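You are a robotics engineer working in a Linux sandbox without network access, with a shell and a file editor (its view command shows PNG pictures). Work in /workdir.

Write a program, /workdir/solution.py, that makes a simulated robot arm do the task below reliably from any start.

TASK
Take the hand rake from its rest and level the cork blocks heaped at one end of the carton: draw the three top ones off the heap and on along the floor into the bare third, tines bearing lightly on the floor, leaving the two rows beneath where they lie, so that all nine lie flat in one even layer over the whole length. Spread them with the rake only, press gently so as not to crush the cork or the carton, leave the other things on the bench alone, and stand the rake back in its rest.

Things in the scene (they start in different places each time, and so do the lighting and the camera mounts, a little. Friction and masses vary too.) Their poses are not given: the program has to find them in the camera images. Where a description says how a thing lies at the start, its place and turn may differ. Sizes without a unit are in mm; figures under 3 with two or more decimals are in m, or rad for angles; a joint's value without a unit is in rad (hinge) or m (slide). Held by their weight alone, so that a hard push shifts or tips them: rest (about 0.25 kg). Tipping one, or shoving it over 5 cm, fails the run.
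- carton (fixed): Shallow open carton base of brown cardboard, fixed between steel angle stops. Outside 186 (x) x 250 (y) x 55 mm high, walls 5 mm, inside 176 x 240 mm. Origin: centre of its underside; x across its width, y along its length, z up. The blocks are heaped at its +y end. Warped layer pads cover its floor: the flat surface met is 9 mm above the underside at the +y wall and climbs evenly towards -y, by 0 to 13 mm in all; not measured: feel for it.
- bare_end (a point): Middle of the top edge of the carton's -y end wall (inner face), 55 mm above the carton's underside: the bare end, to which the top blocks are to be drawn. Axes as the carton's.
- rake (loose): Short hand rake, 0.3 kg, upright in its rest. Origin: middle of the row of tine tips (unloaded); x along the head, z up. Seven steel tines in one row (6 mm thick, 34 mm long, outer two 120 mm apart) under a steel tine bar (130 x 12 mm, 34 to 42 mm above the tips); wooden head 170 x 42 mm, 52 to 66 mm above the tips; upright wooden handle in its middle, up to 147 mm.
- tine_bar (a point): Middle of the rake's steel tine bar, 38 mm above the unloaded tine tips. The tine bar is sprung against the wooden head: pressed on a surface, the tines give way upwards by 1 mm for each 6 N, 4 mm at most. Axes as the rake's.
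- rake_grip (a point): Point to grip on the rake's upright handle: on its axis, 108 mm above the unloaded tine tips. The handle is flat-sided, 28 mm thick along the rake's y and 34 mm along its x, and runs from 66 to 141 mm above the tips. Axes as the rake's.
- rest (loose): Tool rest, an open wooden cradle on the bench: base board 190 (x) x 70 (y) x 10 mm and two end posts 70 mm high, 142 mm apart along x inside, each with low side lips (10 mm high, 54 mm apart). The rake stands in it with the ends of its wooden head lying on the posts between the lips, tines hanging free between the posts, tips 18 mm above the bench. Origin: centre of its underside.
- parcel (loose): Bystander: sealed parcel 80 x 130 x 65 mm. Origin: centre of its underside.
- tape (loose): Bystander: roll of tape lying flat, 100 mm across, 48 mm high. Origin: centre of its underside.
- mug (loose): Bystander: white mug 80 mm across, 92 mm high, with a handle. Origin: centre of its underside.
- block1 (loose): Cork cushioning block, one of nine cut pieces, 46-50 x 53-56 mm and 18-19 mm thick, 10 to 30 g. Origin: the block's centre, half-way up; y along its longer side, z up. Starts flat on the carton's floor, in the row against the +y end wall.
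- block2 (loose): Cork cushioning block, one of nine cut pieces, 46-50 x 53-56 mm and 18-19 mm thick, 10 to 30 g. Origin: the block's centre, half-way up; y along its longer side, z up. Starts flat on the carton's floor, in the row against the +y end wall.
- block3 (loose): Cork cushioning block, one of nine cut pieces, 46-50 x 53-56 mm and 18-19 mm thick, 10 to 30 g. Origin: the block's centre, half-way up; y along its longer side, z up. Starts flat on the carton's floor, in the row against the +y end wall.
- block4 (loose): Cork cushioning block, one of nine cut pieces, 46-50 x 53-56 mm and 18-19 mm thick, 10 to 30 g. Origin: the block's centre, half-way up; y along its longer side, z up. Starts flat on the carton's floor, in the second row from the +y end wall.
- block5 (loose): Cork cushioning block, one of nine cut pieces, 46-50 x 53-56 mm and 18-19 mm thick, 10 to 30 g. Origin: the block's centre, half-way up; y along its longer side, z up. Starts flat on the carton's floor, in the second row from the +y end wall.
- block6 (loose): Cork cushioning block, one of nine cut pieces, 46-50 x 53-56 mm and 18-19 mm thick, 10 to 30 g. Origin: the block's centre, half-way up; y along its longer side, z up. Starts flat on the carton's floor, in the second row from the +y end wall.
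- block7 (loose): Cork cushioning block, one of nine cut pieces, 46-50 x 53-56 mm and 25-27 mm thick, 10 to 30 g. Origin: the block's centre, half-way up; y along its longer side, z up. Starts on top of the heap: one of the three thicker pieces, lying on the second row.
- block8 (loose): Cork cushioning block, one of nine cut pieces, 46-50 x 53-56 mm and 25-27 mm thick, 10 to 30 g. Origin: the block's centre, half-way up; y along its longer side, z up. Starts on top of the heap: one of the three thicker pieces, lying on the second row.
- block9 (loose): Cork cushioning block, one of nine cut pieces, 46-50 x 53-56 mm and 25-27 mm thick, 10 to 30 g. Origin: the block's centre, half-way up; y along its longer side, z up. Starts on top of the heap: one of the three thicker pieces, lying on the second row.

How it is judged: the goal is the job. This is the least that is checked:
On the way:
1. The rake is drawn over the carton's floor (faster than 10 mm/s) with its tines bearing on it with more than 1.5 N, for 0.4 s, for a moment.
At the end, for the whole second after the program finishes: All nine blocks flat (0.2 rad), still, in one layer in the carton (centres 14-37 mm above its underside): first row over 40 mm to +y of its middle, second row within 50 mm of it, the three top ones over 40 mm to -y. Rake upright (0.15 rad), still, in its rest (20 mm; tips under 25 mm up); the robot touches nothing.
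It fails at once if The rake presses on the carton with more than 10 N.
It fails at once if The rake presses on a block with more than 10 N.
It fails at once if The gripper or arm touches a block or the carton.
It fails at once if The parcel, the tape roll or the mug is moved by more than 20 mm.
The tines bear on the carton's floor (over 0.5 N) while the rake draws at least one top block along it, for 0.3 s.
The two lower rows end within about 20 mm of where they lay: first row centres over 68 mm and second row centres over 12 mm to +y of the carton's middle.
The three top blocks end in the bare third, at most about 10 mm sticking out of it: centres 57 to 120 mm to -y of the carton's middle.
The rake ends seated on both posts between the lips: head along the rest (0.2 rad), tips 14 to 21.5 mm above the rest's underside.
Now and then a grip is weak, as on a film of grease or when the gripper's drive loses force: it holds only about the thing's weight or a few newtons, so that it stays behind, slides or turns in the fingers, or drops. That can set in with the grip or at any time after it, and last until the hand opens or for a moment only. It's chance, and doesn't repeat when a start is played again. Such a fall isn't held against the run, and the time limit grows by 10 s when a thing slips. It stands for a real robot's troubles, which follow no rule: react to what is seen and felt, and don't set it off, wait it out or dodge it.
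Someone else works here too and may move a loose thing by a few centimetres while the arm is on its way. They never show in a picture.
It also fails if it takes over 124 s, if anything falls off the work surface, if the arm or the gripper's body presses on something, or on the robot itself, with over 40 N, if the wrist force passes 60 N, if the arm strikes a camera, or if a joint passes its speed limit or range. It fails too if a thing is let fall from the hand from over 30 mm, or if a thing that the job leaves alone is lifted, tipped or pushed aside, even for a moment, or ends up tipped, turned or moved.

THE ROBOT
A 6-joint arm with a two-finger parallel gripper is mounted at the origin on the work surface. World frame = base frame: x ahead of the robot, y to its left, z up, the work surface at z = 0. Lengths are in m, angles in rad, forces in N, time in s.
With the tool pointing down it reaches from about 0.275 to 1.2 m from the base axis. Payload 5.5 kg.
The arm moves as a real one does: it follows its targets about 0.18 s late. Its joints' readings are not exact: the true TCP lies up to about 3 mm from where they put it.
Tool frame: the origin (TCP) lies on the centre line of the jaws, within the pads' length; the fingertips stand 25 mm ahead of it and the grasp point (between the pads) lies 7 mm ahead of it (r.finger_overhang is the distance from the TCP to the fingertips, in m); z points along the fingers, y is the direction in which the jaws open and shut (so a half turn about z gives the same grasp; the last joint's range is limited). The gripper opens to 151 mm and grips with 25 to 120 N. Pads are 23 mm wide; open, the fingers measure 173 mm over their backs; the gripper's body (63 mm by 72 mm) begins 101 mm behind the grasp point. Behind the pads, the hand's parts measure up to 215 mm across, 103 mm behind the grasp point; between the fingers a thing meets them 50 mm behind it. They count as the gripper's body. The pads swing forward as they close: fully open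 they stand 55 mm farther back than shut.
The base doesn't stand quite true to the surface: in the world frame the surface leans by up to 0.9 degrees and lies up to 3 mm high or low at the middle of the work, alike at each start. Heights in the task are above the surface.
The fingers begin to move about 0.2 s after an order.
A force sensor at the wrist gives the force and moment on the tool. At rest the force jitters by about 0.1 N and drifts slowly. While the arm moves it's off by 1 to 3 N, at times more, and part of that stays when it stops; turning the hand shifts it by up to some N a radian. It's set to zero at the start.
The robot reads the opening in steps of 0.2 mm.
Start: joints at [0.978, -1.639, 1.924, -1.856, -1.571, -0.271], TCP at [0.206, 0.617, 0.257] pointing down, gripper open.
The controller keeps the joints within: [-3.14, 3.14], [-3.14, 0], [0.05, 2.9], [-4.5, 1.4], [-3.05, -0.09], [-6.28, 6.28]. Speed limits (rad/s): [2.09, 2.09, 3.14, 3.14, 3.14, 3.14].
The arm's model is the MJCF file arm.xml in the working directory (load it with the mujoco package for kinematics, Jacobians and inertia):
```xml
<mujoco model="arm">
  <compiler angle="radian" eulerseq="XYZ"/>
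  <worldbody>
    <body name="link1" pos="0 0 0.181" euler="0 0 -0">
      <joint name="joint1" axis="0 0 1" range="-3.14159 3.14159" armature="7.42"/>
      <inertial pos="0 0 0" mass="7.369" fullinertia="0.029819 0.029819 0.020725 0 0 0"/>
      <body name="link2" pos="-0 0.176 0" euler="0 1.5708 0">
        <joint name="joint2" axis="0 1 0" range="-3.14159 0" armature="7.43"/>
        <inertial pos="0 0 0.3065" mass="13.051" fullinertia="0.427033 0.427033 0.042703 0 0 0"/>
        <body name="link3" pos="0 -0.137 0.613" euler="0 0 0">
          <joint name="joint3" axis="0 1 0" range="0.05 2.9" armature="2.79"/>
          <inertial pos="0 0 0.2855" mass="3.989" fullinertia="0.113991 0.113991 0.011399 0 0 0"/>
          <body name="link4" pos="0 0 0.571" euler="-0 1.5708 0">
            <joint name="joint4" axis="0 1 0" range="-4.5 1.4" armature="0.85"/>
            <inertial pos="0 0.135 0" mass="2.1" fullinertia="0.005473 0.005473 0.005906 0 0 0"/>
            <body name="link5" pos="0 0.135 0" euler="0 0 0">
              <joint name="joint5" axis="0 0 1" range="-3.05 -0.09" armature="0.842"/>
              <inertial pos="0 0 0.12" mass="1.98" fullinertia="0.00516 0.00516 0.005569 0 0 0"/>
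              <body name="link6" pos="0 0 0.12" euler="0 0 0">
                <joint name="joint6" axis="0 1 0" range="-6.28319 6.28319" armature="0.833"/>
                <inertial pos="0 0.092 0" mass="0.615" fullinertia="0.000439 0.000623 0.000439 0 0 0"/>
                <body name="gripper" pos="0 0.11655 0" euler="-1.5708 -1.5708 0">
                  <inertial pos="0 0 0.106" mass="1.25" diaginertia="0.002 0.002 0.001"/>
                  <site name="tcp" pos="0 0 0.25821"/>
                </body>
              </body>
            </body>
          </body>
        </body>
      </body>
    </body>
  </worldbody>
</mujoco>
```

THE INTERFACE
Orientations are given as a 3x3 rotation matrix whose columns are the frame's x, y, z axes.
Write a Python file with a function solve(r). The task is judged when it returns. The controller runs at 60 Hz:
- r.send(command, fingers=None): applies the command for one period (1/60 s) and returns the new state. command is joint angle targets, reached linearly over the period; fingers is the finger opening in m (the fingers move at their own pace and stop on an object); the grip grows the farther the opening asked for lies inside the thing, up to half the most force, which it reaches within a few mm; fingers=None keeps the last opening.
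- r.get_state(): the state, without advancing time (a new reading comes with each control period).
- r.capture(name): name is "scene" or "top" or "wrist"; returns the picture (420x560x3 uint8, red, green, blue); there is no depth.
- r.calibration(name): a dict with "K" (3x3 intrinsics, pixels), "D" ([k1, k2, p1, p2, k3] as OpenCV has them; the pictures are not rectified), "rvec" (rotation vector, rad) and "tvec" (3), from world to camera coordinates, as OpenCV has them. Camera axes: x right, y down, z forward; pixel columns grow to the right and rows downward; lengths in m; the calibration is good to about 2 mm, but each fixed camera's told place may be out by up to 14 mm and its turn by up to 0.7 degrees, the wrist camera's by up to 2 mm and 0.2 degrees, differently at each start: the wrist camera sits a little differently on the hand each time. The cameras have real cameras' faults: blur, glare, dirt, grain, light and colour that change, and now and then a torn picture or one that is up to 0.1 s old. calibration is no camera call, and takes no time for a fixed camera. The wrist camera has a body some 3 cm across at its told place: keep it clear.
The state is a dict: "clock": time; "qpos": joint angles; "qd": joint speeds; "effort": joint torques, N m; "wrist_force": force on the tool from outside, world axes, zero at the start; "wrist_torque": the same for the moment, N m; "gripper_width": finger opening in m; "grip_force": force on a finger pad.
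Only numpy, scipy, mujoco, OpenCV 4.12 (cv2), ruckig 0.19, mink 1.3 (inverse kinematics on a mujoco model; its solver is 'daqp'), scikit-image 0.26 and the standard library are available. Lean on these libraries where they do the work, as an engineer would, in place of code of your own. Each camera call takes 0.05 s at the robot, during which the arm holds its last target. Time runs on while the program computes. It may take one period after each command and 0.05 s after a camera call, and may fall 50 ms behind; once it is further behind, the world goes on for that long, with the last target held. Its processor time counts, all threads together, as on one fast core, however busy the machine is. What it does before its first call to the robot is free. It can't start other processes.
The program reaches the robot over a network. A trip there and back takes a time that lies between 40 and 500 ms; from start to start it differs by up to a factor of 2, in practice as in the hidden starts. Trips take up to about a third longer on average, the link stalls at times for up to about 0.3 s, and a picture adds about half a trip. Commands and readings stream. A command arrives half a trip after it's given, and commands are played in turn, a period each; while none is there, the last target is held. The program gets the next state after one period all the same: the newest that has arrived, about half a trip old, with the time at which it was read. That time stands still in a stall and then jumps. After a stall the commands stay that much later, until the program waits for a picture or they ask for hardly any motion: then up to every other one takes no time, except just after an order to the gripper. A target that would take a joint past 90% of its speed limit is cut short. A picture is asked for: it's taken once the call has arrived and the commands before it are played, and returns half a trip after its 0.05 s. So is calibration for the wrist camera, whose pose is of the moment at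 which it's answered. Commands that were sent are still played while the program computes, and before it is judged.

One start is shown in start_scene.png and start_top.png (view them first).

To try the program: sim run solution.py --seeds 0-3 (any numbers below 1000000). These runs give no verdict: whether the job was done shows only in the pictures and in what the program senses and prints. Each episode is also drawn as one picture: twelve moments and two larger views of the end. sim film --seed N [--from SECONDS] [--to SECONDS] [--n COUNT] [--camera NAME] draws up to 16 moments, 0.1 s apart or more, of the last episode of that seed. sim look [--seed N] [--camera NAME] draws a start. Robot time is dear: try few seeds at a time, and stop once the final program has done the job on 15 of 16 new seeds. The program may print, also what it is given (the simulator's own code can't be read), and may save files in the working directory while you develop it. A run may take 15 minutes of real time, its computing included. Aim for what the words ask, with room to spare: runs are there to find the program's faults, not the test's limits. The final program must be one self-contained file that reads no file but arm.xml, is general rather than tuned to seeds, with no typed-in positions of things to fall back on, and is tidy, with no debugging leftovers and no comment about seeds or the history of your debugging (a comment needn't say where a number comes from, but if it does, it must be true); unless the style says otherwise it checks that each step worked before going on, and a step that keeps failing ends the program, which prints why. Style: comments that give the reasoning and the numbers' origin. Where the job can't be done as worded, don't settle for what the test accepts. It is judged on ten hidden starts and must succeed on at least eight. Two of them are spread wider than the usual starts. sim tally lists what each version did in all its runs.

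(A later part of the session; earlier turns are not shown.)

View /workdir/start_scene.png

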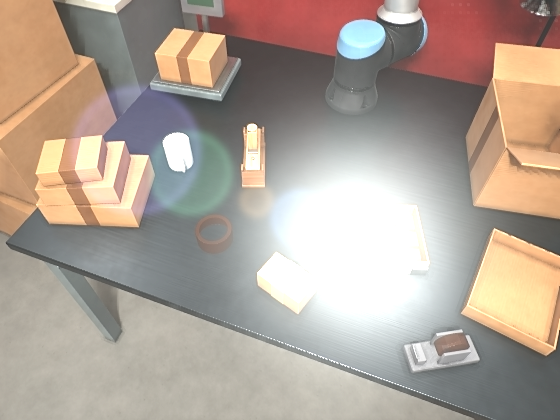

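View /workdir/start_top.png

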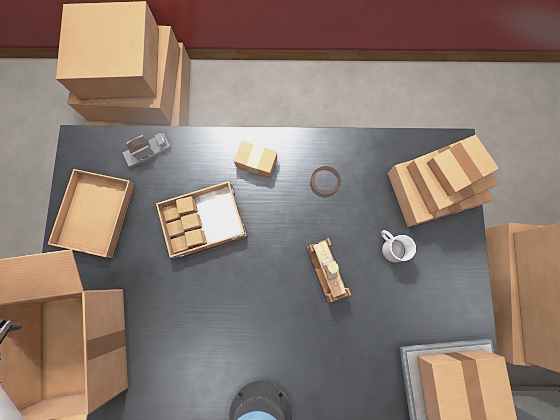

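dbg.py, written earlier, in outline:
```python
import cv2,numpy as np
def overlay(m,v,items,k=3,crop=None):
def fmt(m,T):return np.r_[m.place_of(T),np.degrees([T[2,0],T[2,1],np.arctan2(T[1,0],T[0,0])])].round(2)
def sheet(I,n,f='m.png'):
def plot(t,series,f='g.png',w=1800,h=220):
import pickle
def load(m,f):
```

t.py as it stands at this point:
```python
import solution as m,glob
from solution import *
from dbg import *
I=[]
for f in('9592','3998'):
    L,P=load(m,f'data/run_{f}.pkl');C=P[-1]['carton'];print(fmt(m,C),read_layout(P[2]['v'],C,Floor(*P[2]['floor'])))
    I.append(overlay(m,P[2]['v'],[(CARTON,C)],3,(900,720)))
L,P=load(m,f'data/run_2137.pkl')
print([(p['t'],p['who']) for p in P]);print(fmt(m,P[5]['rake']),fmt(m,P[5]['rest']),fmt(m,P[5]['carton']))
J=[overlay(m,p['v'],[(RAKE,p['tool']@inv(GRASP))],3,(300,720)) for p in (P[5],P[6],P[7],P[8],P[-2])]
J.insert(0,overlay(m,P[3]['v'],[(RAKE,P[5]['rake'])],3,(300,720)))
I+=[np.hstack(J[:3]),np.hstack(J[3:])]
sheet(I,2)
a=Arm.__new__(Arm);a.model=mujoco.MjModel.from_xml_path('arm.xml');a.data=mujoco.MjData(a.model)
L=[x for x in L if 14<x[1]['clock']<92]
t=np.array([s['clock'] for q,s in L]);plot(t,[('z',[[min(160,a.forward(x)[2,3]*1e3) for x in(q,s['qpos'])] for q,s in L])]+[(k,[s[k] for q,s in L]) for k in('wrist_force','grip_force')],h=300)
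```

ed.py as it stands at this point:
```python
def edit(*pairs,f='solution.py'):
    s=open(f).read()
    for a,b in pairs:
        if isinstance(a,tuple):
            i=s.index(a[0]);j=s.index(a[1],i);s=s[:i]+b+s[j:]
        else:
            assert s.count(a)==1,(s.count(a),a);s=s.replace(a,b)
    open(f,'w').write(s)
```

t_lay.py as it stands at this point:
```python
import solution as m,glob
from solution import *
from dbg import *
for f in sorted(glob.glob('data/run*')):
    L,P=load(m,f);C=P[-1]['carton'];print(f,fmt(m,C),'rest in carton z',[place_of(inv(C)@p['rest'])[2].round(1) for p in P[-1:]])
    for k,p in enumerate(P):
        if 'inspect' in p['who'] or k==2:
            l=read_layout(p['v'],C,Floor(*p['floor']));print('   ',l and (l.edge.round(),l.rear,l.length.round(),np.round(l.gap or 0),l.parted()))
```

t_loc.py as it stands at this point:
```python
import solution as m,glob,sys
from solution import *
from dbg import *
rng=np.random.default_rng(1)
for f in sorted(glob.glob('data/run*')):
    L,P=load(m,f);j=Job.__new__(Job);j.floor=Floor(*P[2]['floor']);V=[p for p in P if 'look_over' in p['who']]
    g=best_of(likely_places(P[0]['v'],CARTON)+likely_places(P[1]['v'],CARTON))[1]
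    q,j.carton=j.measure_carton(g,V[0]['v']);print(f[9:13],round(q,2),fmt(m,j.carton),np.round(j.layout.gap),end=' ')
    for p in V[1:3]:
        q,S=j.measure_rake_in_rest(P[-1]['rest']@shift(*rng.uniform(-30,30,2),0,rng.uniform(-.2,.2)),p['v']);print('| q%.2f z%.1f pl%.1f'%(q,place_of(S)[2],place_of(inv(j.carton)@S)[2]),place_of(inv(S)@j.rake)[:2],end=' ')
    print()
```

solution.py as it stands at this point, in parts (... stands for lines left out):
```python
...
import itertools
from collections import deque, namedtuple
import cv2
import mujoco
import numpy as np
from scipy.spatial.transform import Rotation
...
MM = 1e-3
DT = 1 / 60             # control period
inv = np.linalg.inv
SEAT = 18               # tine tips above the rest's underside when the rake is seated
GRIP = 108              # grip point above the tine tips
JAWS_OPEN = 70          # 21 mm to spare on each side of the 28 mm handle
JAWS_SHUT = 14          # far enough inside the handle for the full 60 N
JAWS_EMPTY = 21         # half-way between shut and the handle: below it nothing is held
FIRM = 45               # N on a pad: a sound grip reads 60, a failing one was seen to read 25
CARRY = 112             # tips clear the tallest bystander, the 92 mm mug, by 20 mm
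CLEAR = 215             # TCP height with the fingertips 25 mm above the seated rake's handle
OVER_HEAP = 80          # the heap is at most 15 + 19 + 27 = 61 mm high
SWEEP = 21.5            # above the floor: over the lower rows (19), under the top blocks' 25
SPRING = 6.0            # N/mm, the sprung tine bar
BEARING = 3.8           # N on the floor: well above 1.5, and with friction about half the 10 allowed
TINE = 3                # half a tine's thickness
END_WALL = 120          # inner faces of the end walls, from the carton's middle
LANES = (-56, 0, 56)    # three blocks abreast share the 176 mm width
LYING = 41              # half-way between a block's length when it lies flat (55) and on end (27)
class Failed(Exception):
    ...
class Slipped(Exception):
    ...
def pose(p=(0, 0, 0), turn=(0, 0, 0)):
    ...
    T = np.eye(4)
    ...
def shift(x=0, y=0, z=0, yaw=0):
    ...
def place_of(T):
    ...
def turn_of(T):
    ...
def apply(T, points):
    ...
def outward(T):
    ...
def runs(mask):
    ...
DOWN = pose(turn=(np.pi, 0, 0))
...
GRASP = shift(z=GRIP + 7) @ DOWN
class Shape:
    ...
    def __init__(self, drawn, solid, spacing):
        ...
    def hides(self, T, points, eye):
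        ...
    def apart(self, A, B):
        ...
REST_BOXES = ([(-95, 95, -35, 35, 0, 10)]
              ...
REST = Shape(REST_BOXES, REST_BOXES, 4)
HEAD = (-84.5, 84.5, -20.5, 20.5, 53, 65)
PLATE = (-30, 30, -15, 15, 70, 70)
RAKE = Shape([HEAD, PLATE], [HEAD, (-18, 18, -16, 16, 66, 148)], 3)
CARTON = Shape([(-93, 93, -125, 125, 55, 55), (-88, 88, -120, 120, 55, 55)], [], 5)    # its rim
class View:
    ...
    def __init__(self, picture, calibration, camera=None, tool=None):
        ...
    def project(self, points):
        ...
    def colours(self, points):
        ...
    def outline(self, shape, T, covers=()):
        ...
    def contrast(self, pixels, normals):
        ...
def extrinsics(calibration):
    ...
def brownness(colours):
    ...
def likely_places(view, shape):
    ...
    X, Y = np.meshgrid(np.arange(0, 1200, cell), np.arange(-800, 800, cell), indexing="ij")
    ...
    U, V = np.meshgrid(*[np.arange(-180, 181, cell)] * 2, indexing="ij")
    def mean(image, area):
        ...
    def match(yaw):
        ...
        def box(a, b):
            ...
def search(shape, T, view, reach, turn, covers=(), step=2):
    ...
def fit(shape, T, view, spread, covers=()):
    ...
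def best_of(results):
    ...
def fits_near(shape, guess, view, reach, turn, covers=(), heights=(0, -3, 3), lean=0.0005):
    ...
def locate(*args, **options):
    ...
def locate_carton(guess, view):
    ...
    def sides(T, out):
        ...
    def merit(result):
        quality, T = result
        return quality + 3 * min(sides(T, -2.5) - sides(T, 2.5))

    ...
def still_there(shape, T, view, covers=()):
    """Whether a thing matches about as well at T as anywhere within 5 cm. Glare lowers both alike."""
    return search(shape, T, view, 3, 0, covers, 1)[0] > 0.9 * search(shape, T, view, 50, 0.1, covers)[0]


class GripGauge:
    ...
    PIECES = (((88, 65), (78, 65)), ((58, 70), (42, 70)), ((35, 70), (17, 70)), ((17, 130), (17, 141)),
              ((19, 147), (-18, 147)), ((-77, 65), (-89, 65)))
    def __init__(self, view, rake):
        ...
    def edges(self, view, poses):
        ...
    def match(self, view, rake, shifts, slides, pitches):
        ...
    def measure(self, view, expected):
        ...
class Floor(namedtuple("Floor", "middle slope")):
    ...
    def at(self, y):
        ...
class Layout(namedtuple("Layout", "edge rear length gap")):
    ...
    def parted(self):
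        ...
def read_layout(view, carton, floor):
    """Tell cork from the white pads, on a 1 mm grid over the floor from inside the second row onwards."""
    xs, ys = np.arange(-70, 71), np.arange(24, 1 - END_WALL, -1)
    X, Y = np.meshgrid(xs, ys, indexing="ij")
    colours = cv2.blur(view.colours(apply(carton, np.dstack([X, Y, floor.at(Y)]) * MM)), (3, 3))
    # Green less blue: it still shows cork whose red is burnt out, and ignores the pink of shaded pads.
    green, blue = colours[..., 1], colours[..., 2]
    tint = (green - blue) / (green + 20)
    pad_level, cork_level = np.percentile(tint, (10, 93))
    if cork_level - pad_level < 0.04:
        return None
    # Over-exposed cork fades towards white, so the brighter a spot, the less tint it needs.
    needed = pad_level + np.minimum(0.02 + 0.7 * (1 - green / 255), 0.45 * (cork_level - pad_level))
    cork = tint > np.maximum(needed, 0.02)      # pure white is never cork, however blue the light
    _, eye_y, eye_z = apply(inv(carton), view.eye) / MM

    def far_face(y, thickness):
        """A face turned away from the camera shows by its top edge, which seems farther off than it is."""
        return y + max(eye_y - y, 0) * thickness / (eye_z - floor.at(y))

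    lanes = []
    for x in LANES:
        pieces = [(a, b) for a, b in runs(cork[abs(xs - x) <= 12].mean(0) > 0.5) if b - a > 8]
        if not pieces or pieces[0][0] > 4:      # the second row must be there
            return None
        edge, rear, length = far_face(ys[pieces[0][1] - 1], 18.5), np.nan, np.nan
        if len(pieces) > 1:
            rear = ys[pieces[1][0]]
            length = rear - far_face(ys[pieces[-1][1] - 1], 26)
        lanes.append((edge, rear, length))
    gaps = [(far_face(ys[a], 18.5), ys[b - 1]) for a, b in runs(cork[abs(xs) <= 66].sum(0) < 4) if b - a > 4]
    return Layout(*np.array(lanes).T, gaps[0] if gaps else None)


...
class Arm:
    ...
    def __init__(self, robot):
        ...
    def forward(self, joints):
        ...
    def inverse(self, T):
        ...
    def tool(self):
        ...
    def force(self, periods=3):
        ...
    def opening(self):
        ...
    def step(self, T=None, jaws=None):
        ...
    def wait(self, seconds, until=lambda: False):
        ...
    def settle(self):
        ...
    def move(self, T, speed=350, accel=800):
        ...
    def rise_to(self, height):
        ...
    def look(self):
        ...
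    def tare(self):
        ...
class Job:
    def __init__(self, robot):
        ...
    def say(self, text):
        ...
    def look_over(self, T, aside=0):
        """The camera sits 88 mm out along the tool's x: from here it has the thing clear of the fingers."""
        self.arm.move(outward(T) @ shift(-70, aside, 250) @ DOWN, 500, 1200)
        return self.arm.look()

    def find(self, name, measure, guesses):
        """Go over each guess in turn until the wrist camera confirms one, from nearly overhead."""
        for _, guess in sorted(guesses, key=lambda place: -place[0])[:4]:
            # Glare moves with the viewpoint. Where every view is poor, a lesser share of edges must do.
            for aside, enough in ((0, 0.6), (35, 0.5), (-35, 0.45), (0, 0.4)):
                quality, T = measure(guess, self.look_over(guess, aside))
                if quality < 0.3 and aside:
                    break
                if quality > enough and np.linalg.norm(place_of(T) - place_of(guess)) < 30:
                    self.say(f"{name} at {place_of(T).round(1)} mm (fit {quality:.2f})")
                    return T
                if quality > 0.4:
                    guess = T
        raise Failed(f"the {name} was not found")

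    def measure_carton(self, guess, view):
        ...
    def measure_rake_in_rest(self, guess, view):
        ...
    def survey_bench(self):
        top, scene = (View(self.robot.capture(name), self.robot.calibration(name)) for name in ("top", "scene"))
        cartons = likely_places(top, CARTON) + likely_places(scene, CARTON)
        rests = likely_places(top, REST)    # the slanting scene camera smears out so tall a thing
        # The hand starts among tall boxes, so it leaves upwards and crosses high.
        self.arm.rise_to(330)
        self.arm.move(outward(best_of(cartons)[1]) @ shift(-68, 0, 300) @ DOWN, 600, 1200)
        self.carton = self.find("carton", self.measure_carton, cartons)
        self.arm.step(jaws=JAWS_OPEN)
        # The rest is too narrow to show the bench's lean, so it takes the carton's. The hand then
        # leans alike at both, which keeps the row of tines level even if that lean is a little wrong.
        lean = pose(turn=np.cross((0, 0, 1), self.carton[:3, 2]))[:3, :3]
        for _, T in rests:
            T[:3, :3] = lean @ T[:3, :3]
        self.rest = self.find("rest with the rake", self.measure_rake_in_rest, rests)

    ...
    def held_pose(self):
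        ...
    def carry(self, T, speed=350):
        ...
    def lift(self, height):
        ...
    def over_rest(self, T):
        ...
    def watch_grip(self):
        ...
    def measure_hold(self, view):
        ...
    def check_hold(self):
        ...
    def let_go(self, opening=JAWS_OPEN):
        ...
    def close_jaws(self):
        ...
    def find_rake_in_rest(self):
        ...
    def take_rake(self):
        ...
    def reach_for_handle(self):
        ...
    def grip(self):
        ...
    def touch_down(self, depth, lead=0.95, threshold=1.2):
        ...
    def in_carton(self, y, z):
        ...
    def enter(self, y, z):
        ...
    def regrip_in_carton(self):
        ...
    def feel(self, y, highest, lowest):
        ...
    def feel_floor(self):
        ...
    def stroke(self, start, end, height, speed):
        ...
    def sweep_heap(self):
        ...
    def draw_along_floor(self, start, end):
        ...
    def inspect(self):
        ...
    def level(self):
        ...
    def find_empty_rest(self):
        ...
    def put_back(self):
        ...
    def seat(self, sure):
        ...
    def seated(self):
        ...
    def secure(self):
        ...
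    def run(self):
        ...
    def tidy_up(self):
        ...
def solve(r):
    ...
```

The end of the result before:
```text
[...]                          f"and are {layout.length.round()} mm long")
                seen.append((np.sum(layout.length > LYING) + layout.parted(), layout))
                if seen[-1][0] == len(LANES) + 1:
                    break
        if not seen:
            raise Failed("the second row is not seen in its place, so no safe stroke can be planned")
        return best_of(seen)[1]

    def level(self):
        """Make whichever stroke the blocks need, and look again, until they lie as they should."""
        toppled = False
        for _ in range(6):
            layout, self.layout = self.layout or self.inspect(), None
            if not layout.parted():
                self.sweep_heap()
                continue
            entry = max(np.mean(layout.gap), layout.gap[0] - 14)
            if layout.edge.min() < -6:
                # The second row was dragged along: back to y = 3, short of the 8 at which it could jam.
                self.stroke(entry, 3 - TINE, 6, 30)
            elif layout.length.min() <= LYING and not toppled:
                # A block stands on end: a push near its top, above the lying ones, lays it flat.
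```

```bash
cd /workdir; sed -i 's/\[0\] > 0.9 \* search/[0] > 0.94 * search/' solution.py; sim run solution.py --seeds 1000-1007 | grep -v drawn,
```

```text
seed 1000: ran (78.14 s, 2.62 s of it while the program computed)
  peaks (forces smoothed over 0.04 s; joint_speed as a share of its limit): {'wrist_N': 11.36, 'joint_speed': 0.57}
  printed:
      7.4 s  carton at [493.6 176.7   5.3] mm (fit 0.84)
     11.0 s  rest with the rake at [ 417.8 -362.7    4.2] mm (fit 0.88)
     19.0 s  rake taken
     39.6 s  floor 11.0 mm high at the heap's wall, climbing 6.8 mm
     48.6 s  second row ends at y = [7. 6. 6.], top blocks begin at [-19. -19. -19.] and are [47. 47. 48.] mm long
     58.5 s  drawn to y = -50 mm, bearing for 1.5 s with up to 3.8 N
     61.0 s  second row ends at y = [7. 6. 6.], top blocks begin at [-55. -56. -55.] and are [46. 47. 51.] mm long
     75.8 s  rest with the rake at [ 417.9 -362.8    5.1] mm (fit 0.90)
     75.8 s  rake lies [0. 0.] mm from the middle of its seat
     75.8 s  done: the blocks lie in one layer and the rake is in its rest
seed 1001: ran (66.2 s, 2.35 s of it while the program computed)
  peaks (forces smoothed over 0.04 s; joint_speed as a share of its limit): {'wrist_N': 8.64, 'joint_speed': 0.6}
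  printed:
      6.2 s  carton at [517.3 127.2   4.3] mm (fit 1.00)
      8.5 s  rest with the rake at [ 621.9 -180.1    0.5] mm (fit 0.94)
     14.7 s  rake taken
     33.5 s  floor 8.4 mm high at the heap's wall, climbing 0.7 mm
     41.6 s  second row ends at y = [6. 6. 6.], top blocks begin at [-19. -19. -18.] and are [48. 48. 49.] mm long
     50.3 s  drawn to y = -50 mm, bearing for 1.7 s with up to 4.4 N
     52.6 s  second row ends at y = [6. 6. 6.], top blocks begin at [-55. -55. -54.] and are [50. 51. 52.] mm long
     64.2 s  rest with the rake at [ 621.8 -180.1    1.7] mm (fit 0.96)
     64.2 s  rake lies [ 0.1 -0. ] mm from the middle of its seat
     64.2 s  done: the blocks lie in one layer and the rake is in its rest
seed 1002: ran (66.81 s, 2.42 s of it while the program computed)
  peaks (forces smoothed over 0.04 s; joint_speed as a share of its limit): {'wrist_N': 10.13, 'joint_speed': 0.59}
  printed:
      6.5 s  carton at [542.5 101.2   5.6] mm (fit 0.86)
      9.2 s  rest with the rake at [ 489.3 -288.4    6.4] mm (fit 0.92)
     15.7 s  rake taken
     33.0 s  floor 12.4 mm high at the heap's wall, climbing 3.7 mm
     41.3 s  second row ends at y = [6. 7. 6.], top blocks begin at [-18. -18. -18.] and are [49. 49. 49.] mm long
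     50.0 s  drawn to y = -50 mm, bearing for 1.7 s with up to 4.0 N
     52.4 s  second row ends at y = [5. 7. 7.], top blocks begin at [-54. -54. -54.] and are [47. 49. 49.] mm long
     64.8 s  rest with the rake at [ 489.3 -288.4    6.1] mm (fit 0.90)
     64.8 s  rake lies [-0.1 -0.7] mm from the middle of its seat
     64.8 s  done: the blocks lie in one layer and the rake is in its rest
seed 1003: ran (71.09 s, 2.42 s of it while the program computed)
  peaks (forces smoothed over 0.04 s; joint_speed as a share of its limit): {'wrist_N': 10.58, 'joint_speed': 0.57}
  printed:
      6.7 s  carton at [528.7 178.    4. ] mm (fit 0.99)
      9.6 s  rest with the rake at [ 432.3 -228.2    3.8] mm (fit 0.90)
     17.0 s  rake taken
     34.8 s  floor 10.8 mm high at the heap's wall, climbing 9.8 mm
     43.5 s  second row ends at y = [6. 5. 7.], top blocks begin at [-17. -19. -19.] and are [50. 50. 49.] mm long
     53.0 s  drawn to y = -50 mm, bearing for 1.6 s with up to 3.9 N
     55.5 s  second row ends at y = [6. 5. 7.], top blocks begin at [-54. -54. -54.] and are [52. 52. 52.] mm long
     68.9 s  rest with the rake at [ 432.3 -228.2    4.2] mm (fit 0.93)
     68.9 s  rake lies [0.1 0.1] mm from the middle of its seat
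     68.9 s  done: the blocks lie in one layer and the rake is in its rest
seed 1004: ran (79.42 s, 2.71 s of it while the program computed)
  peaks (forces smoothed over 0.04 s; joint_speed as a share of its limit): {'wrist_N': 9.39, 'joint_speed': 0.59}
  printed:
      6.5 s  carton at [542.1 107.7   5.6] mm (fit 0.94)
      9.2 s  rest with the rake at [ 601.5 -260.8    4.9] mm (fit 0.79)
     15.9 s  rake taken
     32.6 s  floor 11.4 mm high at the heap's wall, climbing 8.0 mm
     41.0 s  second row ends at y = [6. 2. 1.], top blocks begin at [-14. -14. -12.] and are [52. 54. 55.] mm long
     42.9 s  second row ends at y = [  7.   4. -71.], top blocks begin at [-14. -13.  nan] and are [51. 54. nan] mm long
     44.7 s  second row ends at y = [ -6.   2. -70.], top blocks begin at [-11.  -7.  nan] and are [56. 62. nan] mm long
     53.6 s  second row ends at y = [7. 6. 7.], top blocks begin at [-25. -25. -25.] and are [52. 54. 54.] mm long
     62.4 s  drawn to y = -50 mm, bearing for 1.5 s with up to 4.0 N
     64.7 s  second row ends at y = [6. 5. 6.], top blocks begin at [-51. -51. -51.] and are [55. 55. 55.] mm long
     77.4 s  rest with the rake at [ 601.6 -260.8    3.4] mm (fit 0.92)
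     77.4 s  rake lies [-0.3 -1. ] mm from the middle of its seat
     77.4 s  done: the blocks lie in one layer and the rake is in its rest
seed 1005: ran (68.72 s, 2.46 s of it while the program computed)
  peaks (forces smoothed over 0.04 s; joint_speed as a share of its limit): {'wrist_N': 8.94, 'joint_speed': 0.65}
  printed:
      7.2 s  carton at [563.6  28.4  -4. ] mm (fit 0.79)
      9.8 s  rest with the rake at [ 604.3 -330.7    1.3] mm (fit 0.90)
     17.5 s  rake taken
     32.2 s  floor 17.7 mm high at the heap's wall, climbing 9.6 mm
     40.9 s  second row ends at y = [9. 9. 9.], top blocks begin at [-20. -20. -20.] and are [47. 49. 48.] mm long
     50.6 s  drawn to y = -50 mm, bearing for 1.6 s with up to 4.2 N
     52.9 s  second row ends at y = [9. 9. 9.], top blocks begin at [-55. -55. -55.] and are [50. 50. 50.] mm long
     66.4 s  rest with the rake at [ 604.4 -330.5    2.7] mm (fit 0.92)
     66.4 s  rake lies [ 0.  -0.3] mm from the middle of its seat
     66.4 s  done: the blocks lie in one layer and the rake is in its rest
seed 1006: ran (71.1 s, 2.47 s of it while the program computed)
  peaks (forces smoothed over 0.04 s; joint_speed as a share of its limit): {'wrist_N': 12.57, 'joint_speed': 0.56}
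  printed:
      7.2 s  carton at [545.   61.4   2.2] mm (fit 0.97)
      9.9 s  rest with the rake at [ 446.3 -199.3    2.2] mm (fit 0.83)
     17.6 s  rake taken
     35.1 s  floor 9.9 mm high at the heap's wall, climbing 10.8 mm
     43.8 s  second row ends at y = [6. 6. 7.], top blocks begin at [-20. -20. -20.] and are [46. 48. 46.] mm long
     53.4 s  drawn to y = -50 mm, bearing for 1.6 s with up to 3.7 N
     55.8 s  second row ends at y = [6. 6. 7.], top blocks begin at [-55. -55. -55.] and are [47. 50. 51.] mm long
     68.9 s  rest with the rake at [ 446.3 -199.3    2.4] mm (fit 0.87)
     68.9 s  rake lies [ 0.1 -0.2] mm from the middle of its seat
     68.9 s  done: the blocks lie in one layer and the rake is in its rest
seed 1007: ran (73.77 s, 2.36 s of it while the program computed)
  peaks (forces smoothed over 0.04 s; joint_speed as a share of its limit): {'wrist_N': 9.14, 'joint_speed': 0.45}
  printed:
      7.1 s  carton at [571.7 190.1   3.7] mm (fit 0.90)
     10.3 s  rest with the rake at [ 659.  -163.6    1.8] mm (fit 0.80)
     17.9 s  rake taken
     36.9 s  floor 10.6 mm high at the heap's wall, climbing 7.2 mm
     45.8 s  second row ends at y = [6. 5. 7.], top blocks begin at [-19. -19. -19.] and are [49. 50. 50.] mm long
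     55.5 s  drawn to y = -50 mm, bearing for 1.5 s with up to 3.9 N
     57.9 s  second row ends at y = [6. 5. 6.], top blocks begin at [-53. -54. -54.] and are [53. 52. 52.] mm long
     71.5 s  rest with the rake at [ 658.7 -163.5    1.3] mm (fit 0.84)
     71.5 s  rake lies [ 0.2 -0.3] mm from the middle of its seat
     71.5 s  done: the blocks lie in one layer and the rake is in its rest
8 run
```

```bash
cd /workdir; (cat solution.py harness.txt; cat <<'E'
PREFIX='cut'
def stop(s,*a):raise Failed('cut')
Job.take_rake=stop
E
) > i1.py; (cat solution.py harness.txt; cat <<'E'
o=Job.inspect
def stop(s):o(s);s.hold=None;raise Failed('cut')
Job.inspect=stop
E
) > i2.py; sim run i1.py --seeds 1005 | grep -E 'log|carton'; sim run i2.py --seeds 1004 | grep -E 'log|row'
cat > t.py <<'E'
import solution as m,glob,os
from solution import *
from dbg import *
L,P=load(m,glob.glob('data/cut*')[0]);v=P[2]['v']
g=best_of(likely_places(P[0]['v'],CARTON))[1];print(fmt(m,g))
for q,T in fits_near(CARTON,g,v,40,.14,heights=range(-6,10,3),lean=.008):print(q,fmt(m,T))
I=[overlay(m,v,[(CARTON,P[-1]['carton'])],3,(900,720))]
L,P=load(m,max(glob.glob('data/run*'),key=os.path.getmtime));C=P[-1]['carton']
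for p in P[-3:]:
    I.append(overlay(m,p['v'],[(CARTON,C)],3,(900,720)))
    X,Y=np.meshgrid(np.arange(-70,71),np.arange(24,-119,-1),indexing='ij');c=cv2.blur(p['v'].colours(apply(C,np.dstack([X,Y,Floor(*p['floor']).at(Y)])*MM)),(3,3))
    t=(c[...,1]-c[...,2])/(c[...,1]+20);print(np.percentile(t,(10,93)),t[125,5:130:6]);print(c[125,5:130:12].astype(int).tolist())
sheet(I,2)
E
python t.py
```

View /workdir/m.png

```text
      7.2 s  carton at [563.6  28.4  -4. ] mm (fit 0.79)
    log 9538
     40.9 s  second row ends at y = [5. 2. 1.], top blocks begin at [-14. -14. -12.] and are [52. 54. 55.] mm long
     42.9 s  second row ends at y = [  7.   4. -71.], top blocks begin at [-14. -13.  nan] and are [51. 54. nan] mm long
     44.7 s  second row ends at y = [-69.   3. -70.], top blocks begin at [nan -7. nan] and are [nan 61. nan] mm long
    log 7417
[550.  10.   0.   0.   0.   4.]
0.7872340425531915 [563.65  28.36  -3.98  -0.22   0.09   6.06]
0.8723404255319149 [562.98  33.81  -4.21  -0.31   0.09   6.07]
0.9285714285714286 [565.36  30.77   4.42  -0.26   0.24   6.02]
0.9183673469387755 [565.38  30.75   4.53  -0.27   0.2    6.03]
0.9285714285714286 [565.4   30.74   4.62  -0.27   0.16   6.03]
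0.9183673469387755 [565.42  30.73   4.71  -0.28   0.11   6.04]
[0.01 0.22] [0.13 0.14 0.16 0.11 0.1  0.1  0.21 0.25 0.13 0.12 0.11 0.11 0.13 0.13 0.12 0.14 0.04 0.   0.   0.01 0.02]
[[254, 254, 219], [254, 252, 208], [219, 208, 185], [191, 157, 120], [254, 254, 219], [254, 254, 225], [254, 253, 219], [254, 254, 220], [254, 254, 244], [254, 254, 254], [254, 253, 247]]
[0.01 0.22] [0.15 0.15 0.18 0.13 0.11 0.1  0.23 0.33 0.16 0.14 0.12 0.12 0.13 0.16 0.15 0.14 0.08 0.   0.   0.02 0.04]
[[254, 254, 213], [254, 251, 203], [216, 203, 179], [176, 142, 105], [254, 253, 210], [254, 254, 221], [254, 254, 217], [254, 253, 214], [254, 254, 233], [254, 254, 254], [250, 247, 237]]
[0.   0.18] [0.12 0.12 0.14 0.1  0.1  0.1  0.21 0.21 0.12 0.11 0.11 0.11 0.12 0.13 0.12 0.11 0.01 0.   0.   0.01 0.02]
[[254, 254, 222], [254, 253, 214], [218, 208, 185], [206, 172, 131], [254, 254, 222], [254, 254, 225], [254, 254, 221], [254, 254, 223], [254, 254, 251], [254, 254, 254], [254, 252, 246]]
```

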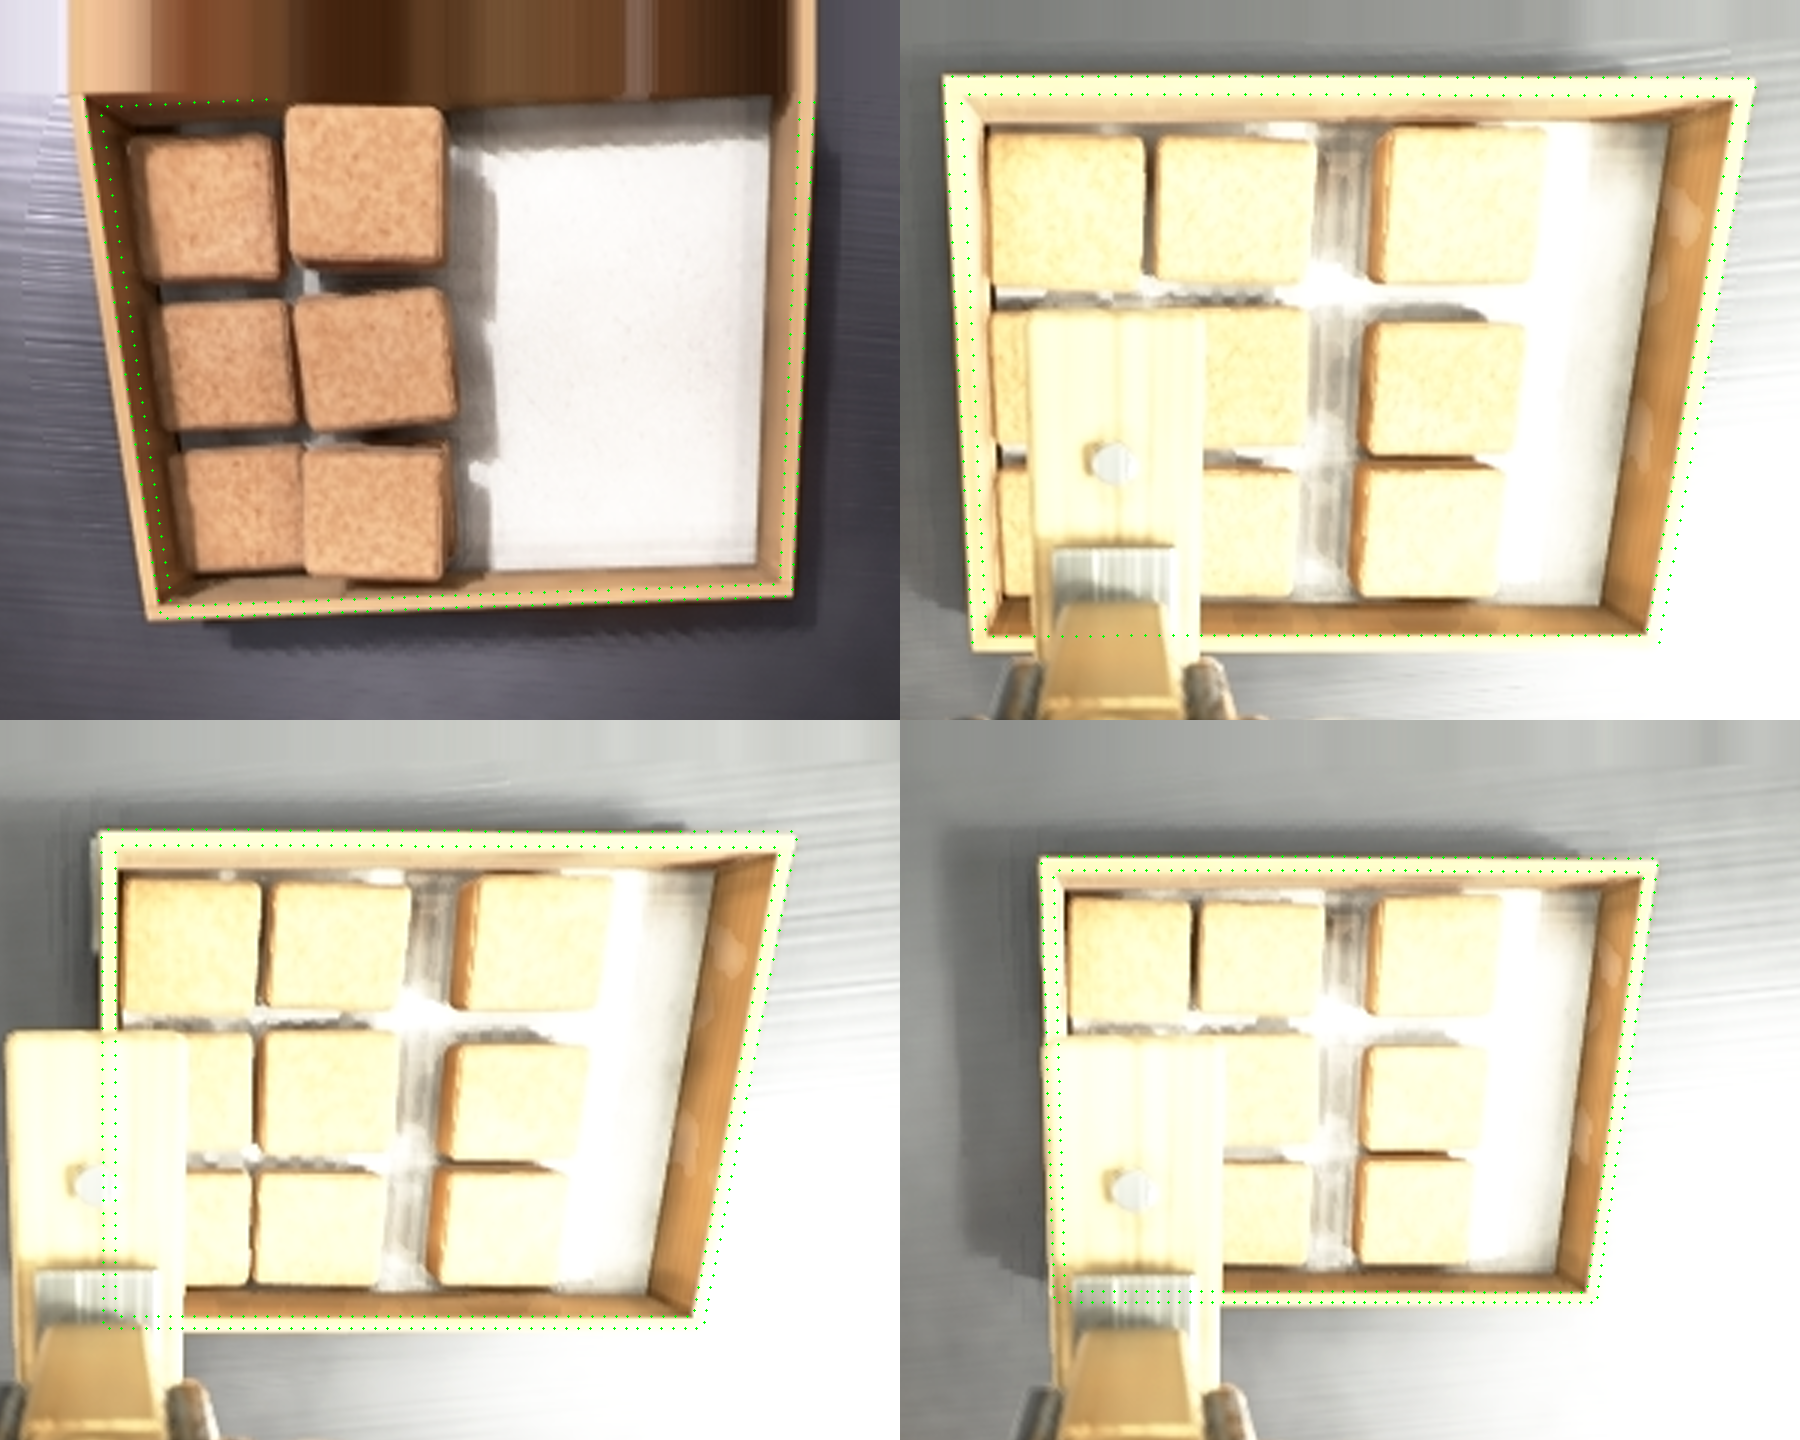

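```bash
cd /workdir; python - <<'E'
from ed import edit
edit(("shift(-70, aside, 250)","shift(-60, aside, 250)"),("shift(-68, 0, 300)","shift(-60, 0, 300)"),
("3 * min(sides(T, -2.5) - sides(T, 2.5))","3 * np.mean(sides(T, -2.5) - sides(T, 2.5))"),
(('''                quality, T = measure(guess, self.look_over(guess, aside))''','''        raise Failed(f"the {name}'''),'''                quality, T = measure(guess, self.look_over(guess, aside))
                if quality > 0.4 and not centred(T, guess):
                    guess = T
                    quality, T = measure(guess, self.look_over(guess, aside))
                if quality > enough and centred(T, guess):
                    self.say(f"{name} at {place_of(T).round(1)} mm (fit {quality:.2f})")
                    return T
                if quality < 0.3 and aside:
                    break
'''),
('''from nearly overhead."""
''','''from nearly overhead."""
        def centred(T, guess):
            """18 mm off, one side of the carton leaves the picture, and with it the measure of its height."""
            return np.hypot(*(place_of(T) - place_of(guess))[:2]) < 10

'''),
(("    # Over-exposed cork fades","    cork = tint >"),'''    # About half-way, but if the contrast allows above the 0.11 that pads shaded by cork were seen to reach.
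    contrast = cork_level - pad_level
    margin = np.clip(0.135, 0.42 * contrast, 0.7 * contrast)
    # Over-exposed cork fades towards white, so the brighter a spot, the less tint it needs.
    needed = pad_level + np.minimum(0.02 + 0.7 * (1 - green / 255), margin)
'''))
E
python t_lay.py | sed 's/array//g' | grep -v 'nan, nan, nan' | grep -v '^data'; cp data/cut_9538.pkl data/run_9538.pkl; python t_loc.py | cut -c1-70
```

```text
    (([9., 9., 8.]), ([-17., -17., -17.]), ([46., 47., 47.]), ([  7., -15.]), True)
    (([9., 9., 8.]), ([-52., -52., -52.]), ([49., 53., 53.]), ([  7., -51.]), True)
    (([7., 7., 7.]), ([-19., -19., -19.]), ([47., 48., 48.]), ([  5., -17.]), True)
    (([7., 7., 7.]), ([-55., -55., -54.]), ([46., 51., 52.]), ([  6., -52.]), True)
    (([7., 7., 8.]), ([-18., -18., -17.]), ([48., 51., 52.]), ([  6., -16.]), True)
    (([7., 7., 8.]), ([-54., -53., -53.]), ([52., 53., 53.]), ([  6., -52.]), True)
    (([7., 7., 8.]), ([-19., -19., -19.]), ([48., 50., 50.]), ([  6., -17.]), True)
    (([7., 7., 8.]), ([-57., -56., -56.]), ([49., 50., 50.]), ([  6., -54.]), True)
    (([8., 8., 8.]), ([-20., -20., -20.]), ([46., 47., 47.]), ([  6., -19.]), True)
    (([8., 8., 9.]), ([-55., -54., -55.]), ([46., 50., 48.]), ([  7., -53.]), True)
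    (([8., 8., 7.]), ([-18., -18., -18.]), ([47., 48., 48.]), ([  5., -17.]), True)
    (([8., 8., 7.]), ([-53., -54., -54.]), ([50., 52., 51.]), ([  6., -52.]), True)
    (([6., 7., 6.]), ([-20., -19., -19.]), ([49., 50., 50.]), ([  5., -18.]), True)
    (([6., 7., 6.]), ([-57., -56., -56.]), ([49., 50., 50.]), ([  5., -55.]), True)
    (([10.,  8.,  8.]), ([-22., -30., -23.]), ([43., 35., 43.]), ([  6., -20.]), True)
    (([ 8., 11., 10.]), ([-56., -59., -59.]), ([48., 44., 44.]), ([  7., -55.]), True)
    (([6., 6., 7.]), ([-16., -17., -19.]), ([51., 51., 49.]), ([  5., -15.]), True)
    (([6., 6., 7.]), ([-54., -55., -55.]), ([52., 51., 51.]), ([  5., -53.]), True)
    (([5., 5., 6.]), ([-19., -19., -20.]), ([49., 50., 49.]), ([  4., -18.]), True)
    (([5., 5., 7.]), ([-55., -55., -56.]), ([46., 48., 47.]), ([  3., -54.]), True)
    (([9., 8., 8.]), ([-20., -20., -21.]), ([46., 47., 47.]), ([  7., -18.]), True)
    (([9., 9., 8.]), ([-54., -55., -55.]), ([52., 51., 51.]), ([  7., -53.]), True)
    (([9., 7., 8.]), ([-22., -19., -19.]), ([42., 47., 47.]), ([  6., -17.]), True)
    (([10.,  8.,  8.]), ([-55., -55., -55.]), ([45., 47., 47.]), ([  6., -54.]), True)
    (([8., 8., 8.]), ([-21., -19., -19.]), ([44., 48., 48.]), ([  6., -18.]), True)
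    (([8., 7., 8.]), ([-54., -54., -54.]), ([48., 50., 49.]), ([  6., -53.]), True)
    (([7., 7., 8.]), ([-19., -19., -21.]), ([48., 49., 47.]), ([  5., -18.]), True)
    (([6., 6., 7.]), ([-55., -56., -55.]), ([46., 47., 48.]), ([  4., -54.]), True)
    (([ 8., 10., 10.]), ([-19., -19., -19.]), ([45., 46., 46.]), ([  7., -17.]), True)
    (([ 8.,  9., 10.]), ([-55., -54., -54.]), ([45., 48., 51.]), ([  7., -52.]), True)
    (([8., 8., 8.]), ([-19., -18., -18.]), ([46., 49., 49.]), ([  6., -17.]), True)
    (([8., 7., 8.]), ([-54., -53., -53.]), ([52., 53., 53.]), ([  6., -51.]), True)
    (([6., 6., 7.]), ([-18., -19., -18.]), ([49., 49., 50.]), ([  4., -17.]), True)
    (([6., 6., 7.]), ([-54., -54., -54.]), ([48., 49., 49.]), ([  4., -52.]), True)
    (([5., 5., 6.]), ([-16., -16., -16.]), ([50., 52., 51.]), ([  2., -14.]), True)
    (([7., 6., 7.]), ([-16., -16., -16.]), ([49., 51., 51.]), ([ -1., -14.]), False)
    (([6., 5., 6.]), ([-15., -15., -15.]), ([52., 53., 53.]), ([ -6., -13.]), False)
    (([9., 8., 8.]), ([-25., -23., -23.]), ([40., 44., 43.]), ([  7., -21.]), True)
    (([9., 8., 8.]), ([-62., -59., -59.]), ([39., 43., 27.]), ([  7., -58.]), True)
    (([8., 8., 8.]), ([-21., -21., -22.]), ([44., 46., 45.]), ([  7., -20.]), True)
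    (([8., 8., 9.]), ([-57., -58., -59.]), ([43., 44., 44.]), ([  7., -56.]), True)
2137 0.91 [506.82  72.46   4.72  -0.23   0.36  12.86] [   5. -118.] | 
2303 0.83 [464.04 193.27   6.03  -0.46   0.2    3.44] [   4. -118.] | 
2510 0.98 [472.64 171.91   2.99  -0.55   0.27 -19.42] [  -1. -118.] | 
2532 1.0 [511.03  88.06   5.21  -0.33   0.09  -6.43] [  -5. -118.] | q
3234 0.88 [593.83 251.17   4.4   -0.24   0.4   20.34] [   3. -118.] | 
3541 0.99 [588.93  46.38   4.09  -0.41   0.25 -15.  ] [  -3. -118.] | 
3621 0.99 [564.71 250.33   3.61  -0.39   0.2  -10.23] [  -1. -118.] | 
3998 0.94 [590.28 180.01   4.04  -0.02   0.16  12.4 ] [   0. -118.] | 
4244 1.0 [584.98 107.71   4.04  -0.29   0.1  -11.26] [  -3. -118.] | q
5508 0.94 [492.13  86.92   5.07  -0.64   0.21 -21.22] [  -2. -118.] | 
5560 0.55 [550.66 168.25  -5.49  -0.04   0.21 -22.43] [   0. -118.] | 
5634 1.0 [564.91 136.66   4.74  -0.34   0.19  -7.26] [   6. -118.] | q
5926 1.0 [479.83 122.5    4.45  -0.44   0.29 -20.61] [   3. -118.] | q
6135 0.99 [617.07 129.17   3.83  -0.27   0.53  16.2 ] [  -2. -118.] | 
6427 0.98 [482.87 130.67   5.77  -0.41   0.41  -5.96] [  -2. -118.] | 
6516 0.99 [587.4  120.59   2.72  -0.49   0.13 -21.91] [   0. -118.] | 
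7092 0.9 [578.25  65.65   2.28  -0.44   0.24 -16.31] [  -1. -118.] | q
7417 0.93 [542.1  107.71   5.7   -0.31   0.26  -5.66] [   3. -118.] | 
9223 1.0 [569.1  175.34   5.22  -0.45   0.29 -19.53] [  -1. -118.] | q
9538 0.93 [565.4   30.74   4.62  -0.27   0.16   6.03] [   0. -118.] 
Traceback (most recent call last):
  File "/workdir/t_loc.py", line 10, in <module>
    q,S=j.measure_rake_in_rest(P[-1]['rest']@shift(*rng.uniform(-30,30,2),0,rng.uniform(-.2,.2)),p['v']);print('| q%.2f z%.1f pl%.1f'%(q,place_of(S)[2],place_of(inv(j.carton)@S)[2]),place_of(inv(S)@j.rake)[:2],end=' ')
                               ~~~~~~~~~~~~~^~~~~~~~~~~~~~~~~~~~~~~~~~~~~~~~~~~~~~~~~~~~~~~~~~~~
ValueError: matmul: Input operand 0 does not have enough dimensions (has 0, gufunc core with signature (n?,k),(k,m?)->(n?,m?) requires 1)
```

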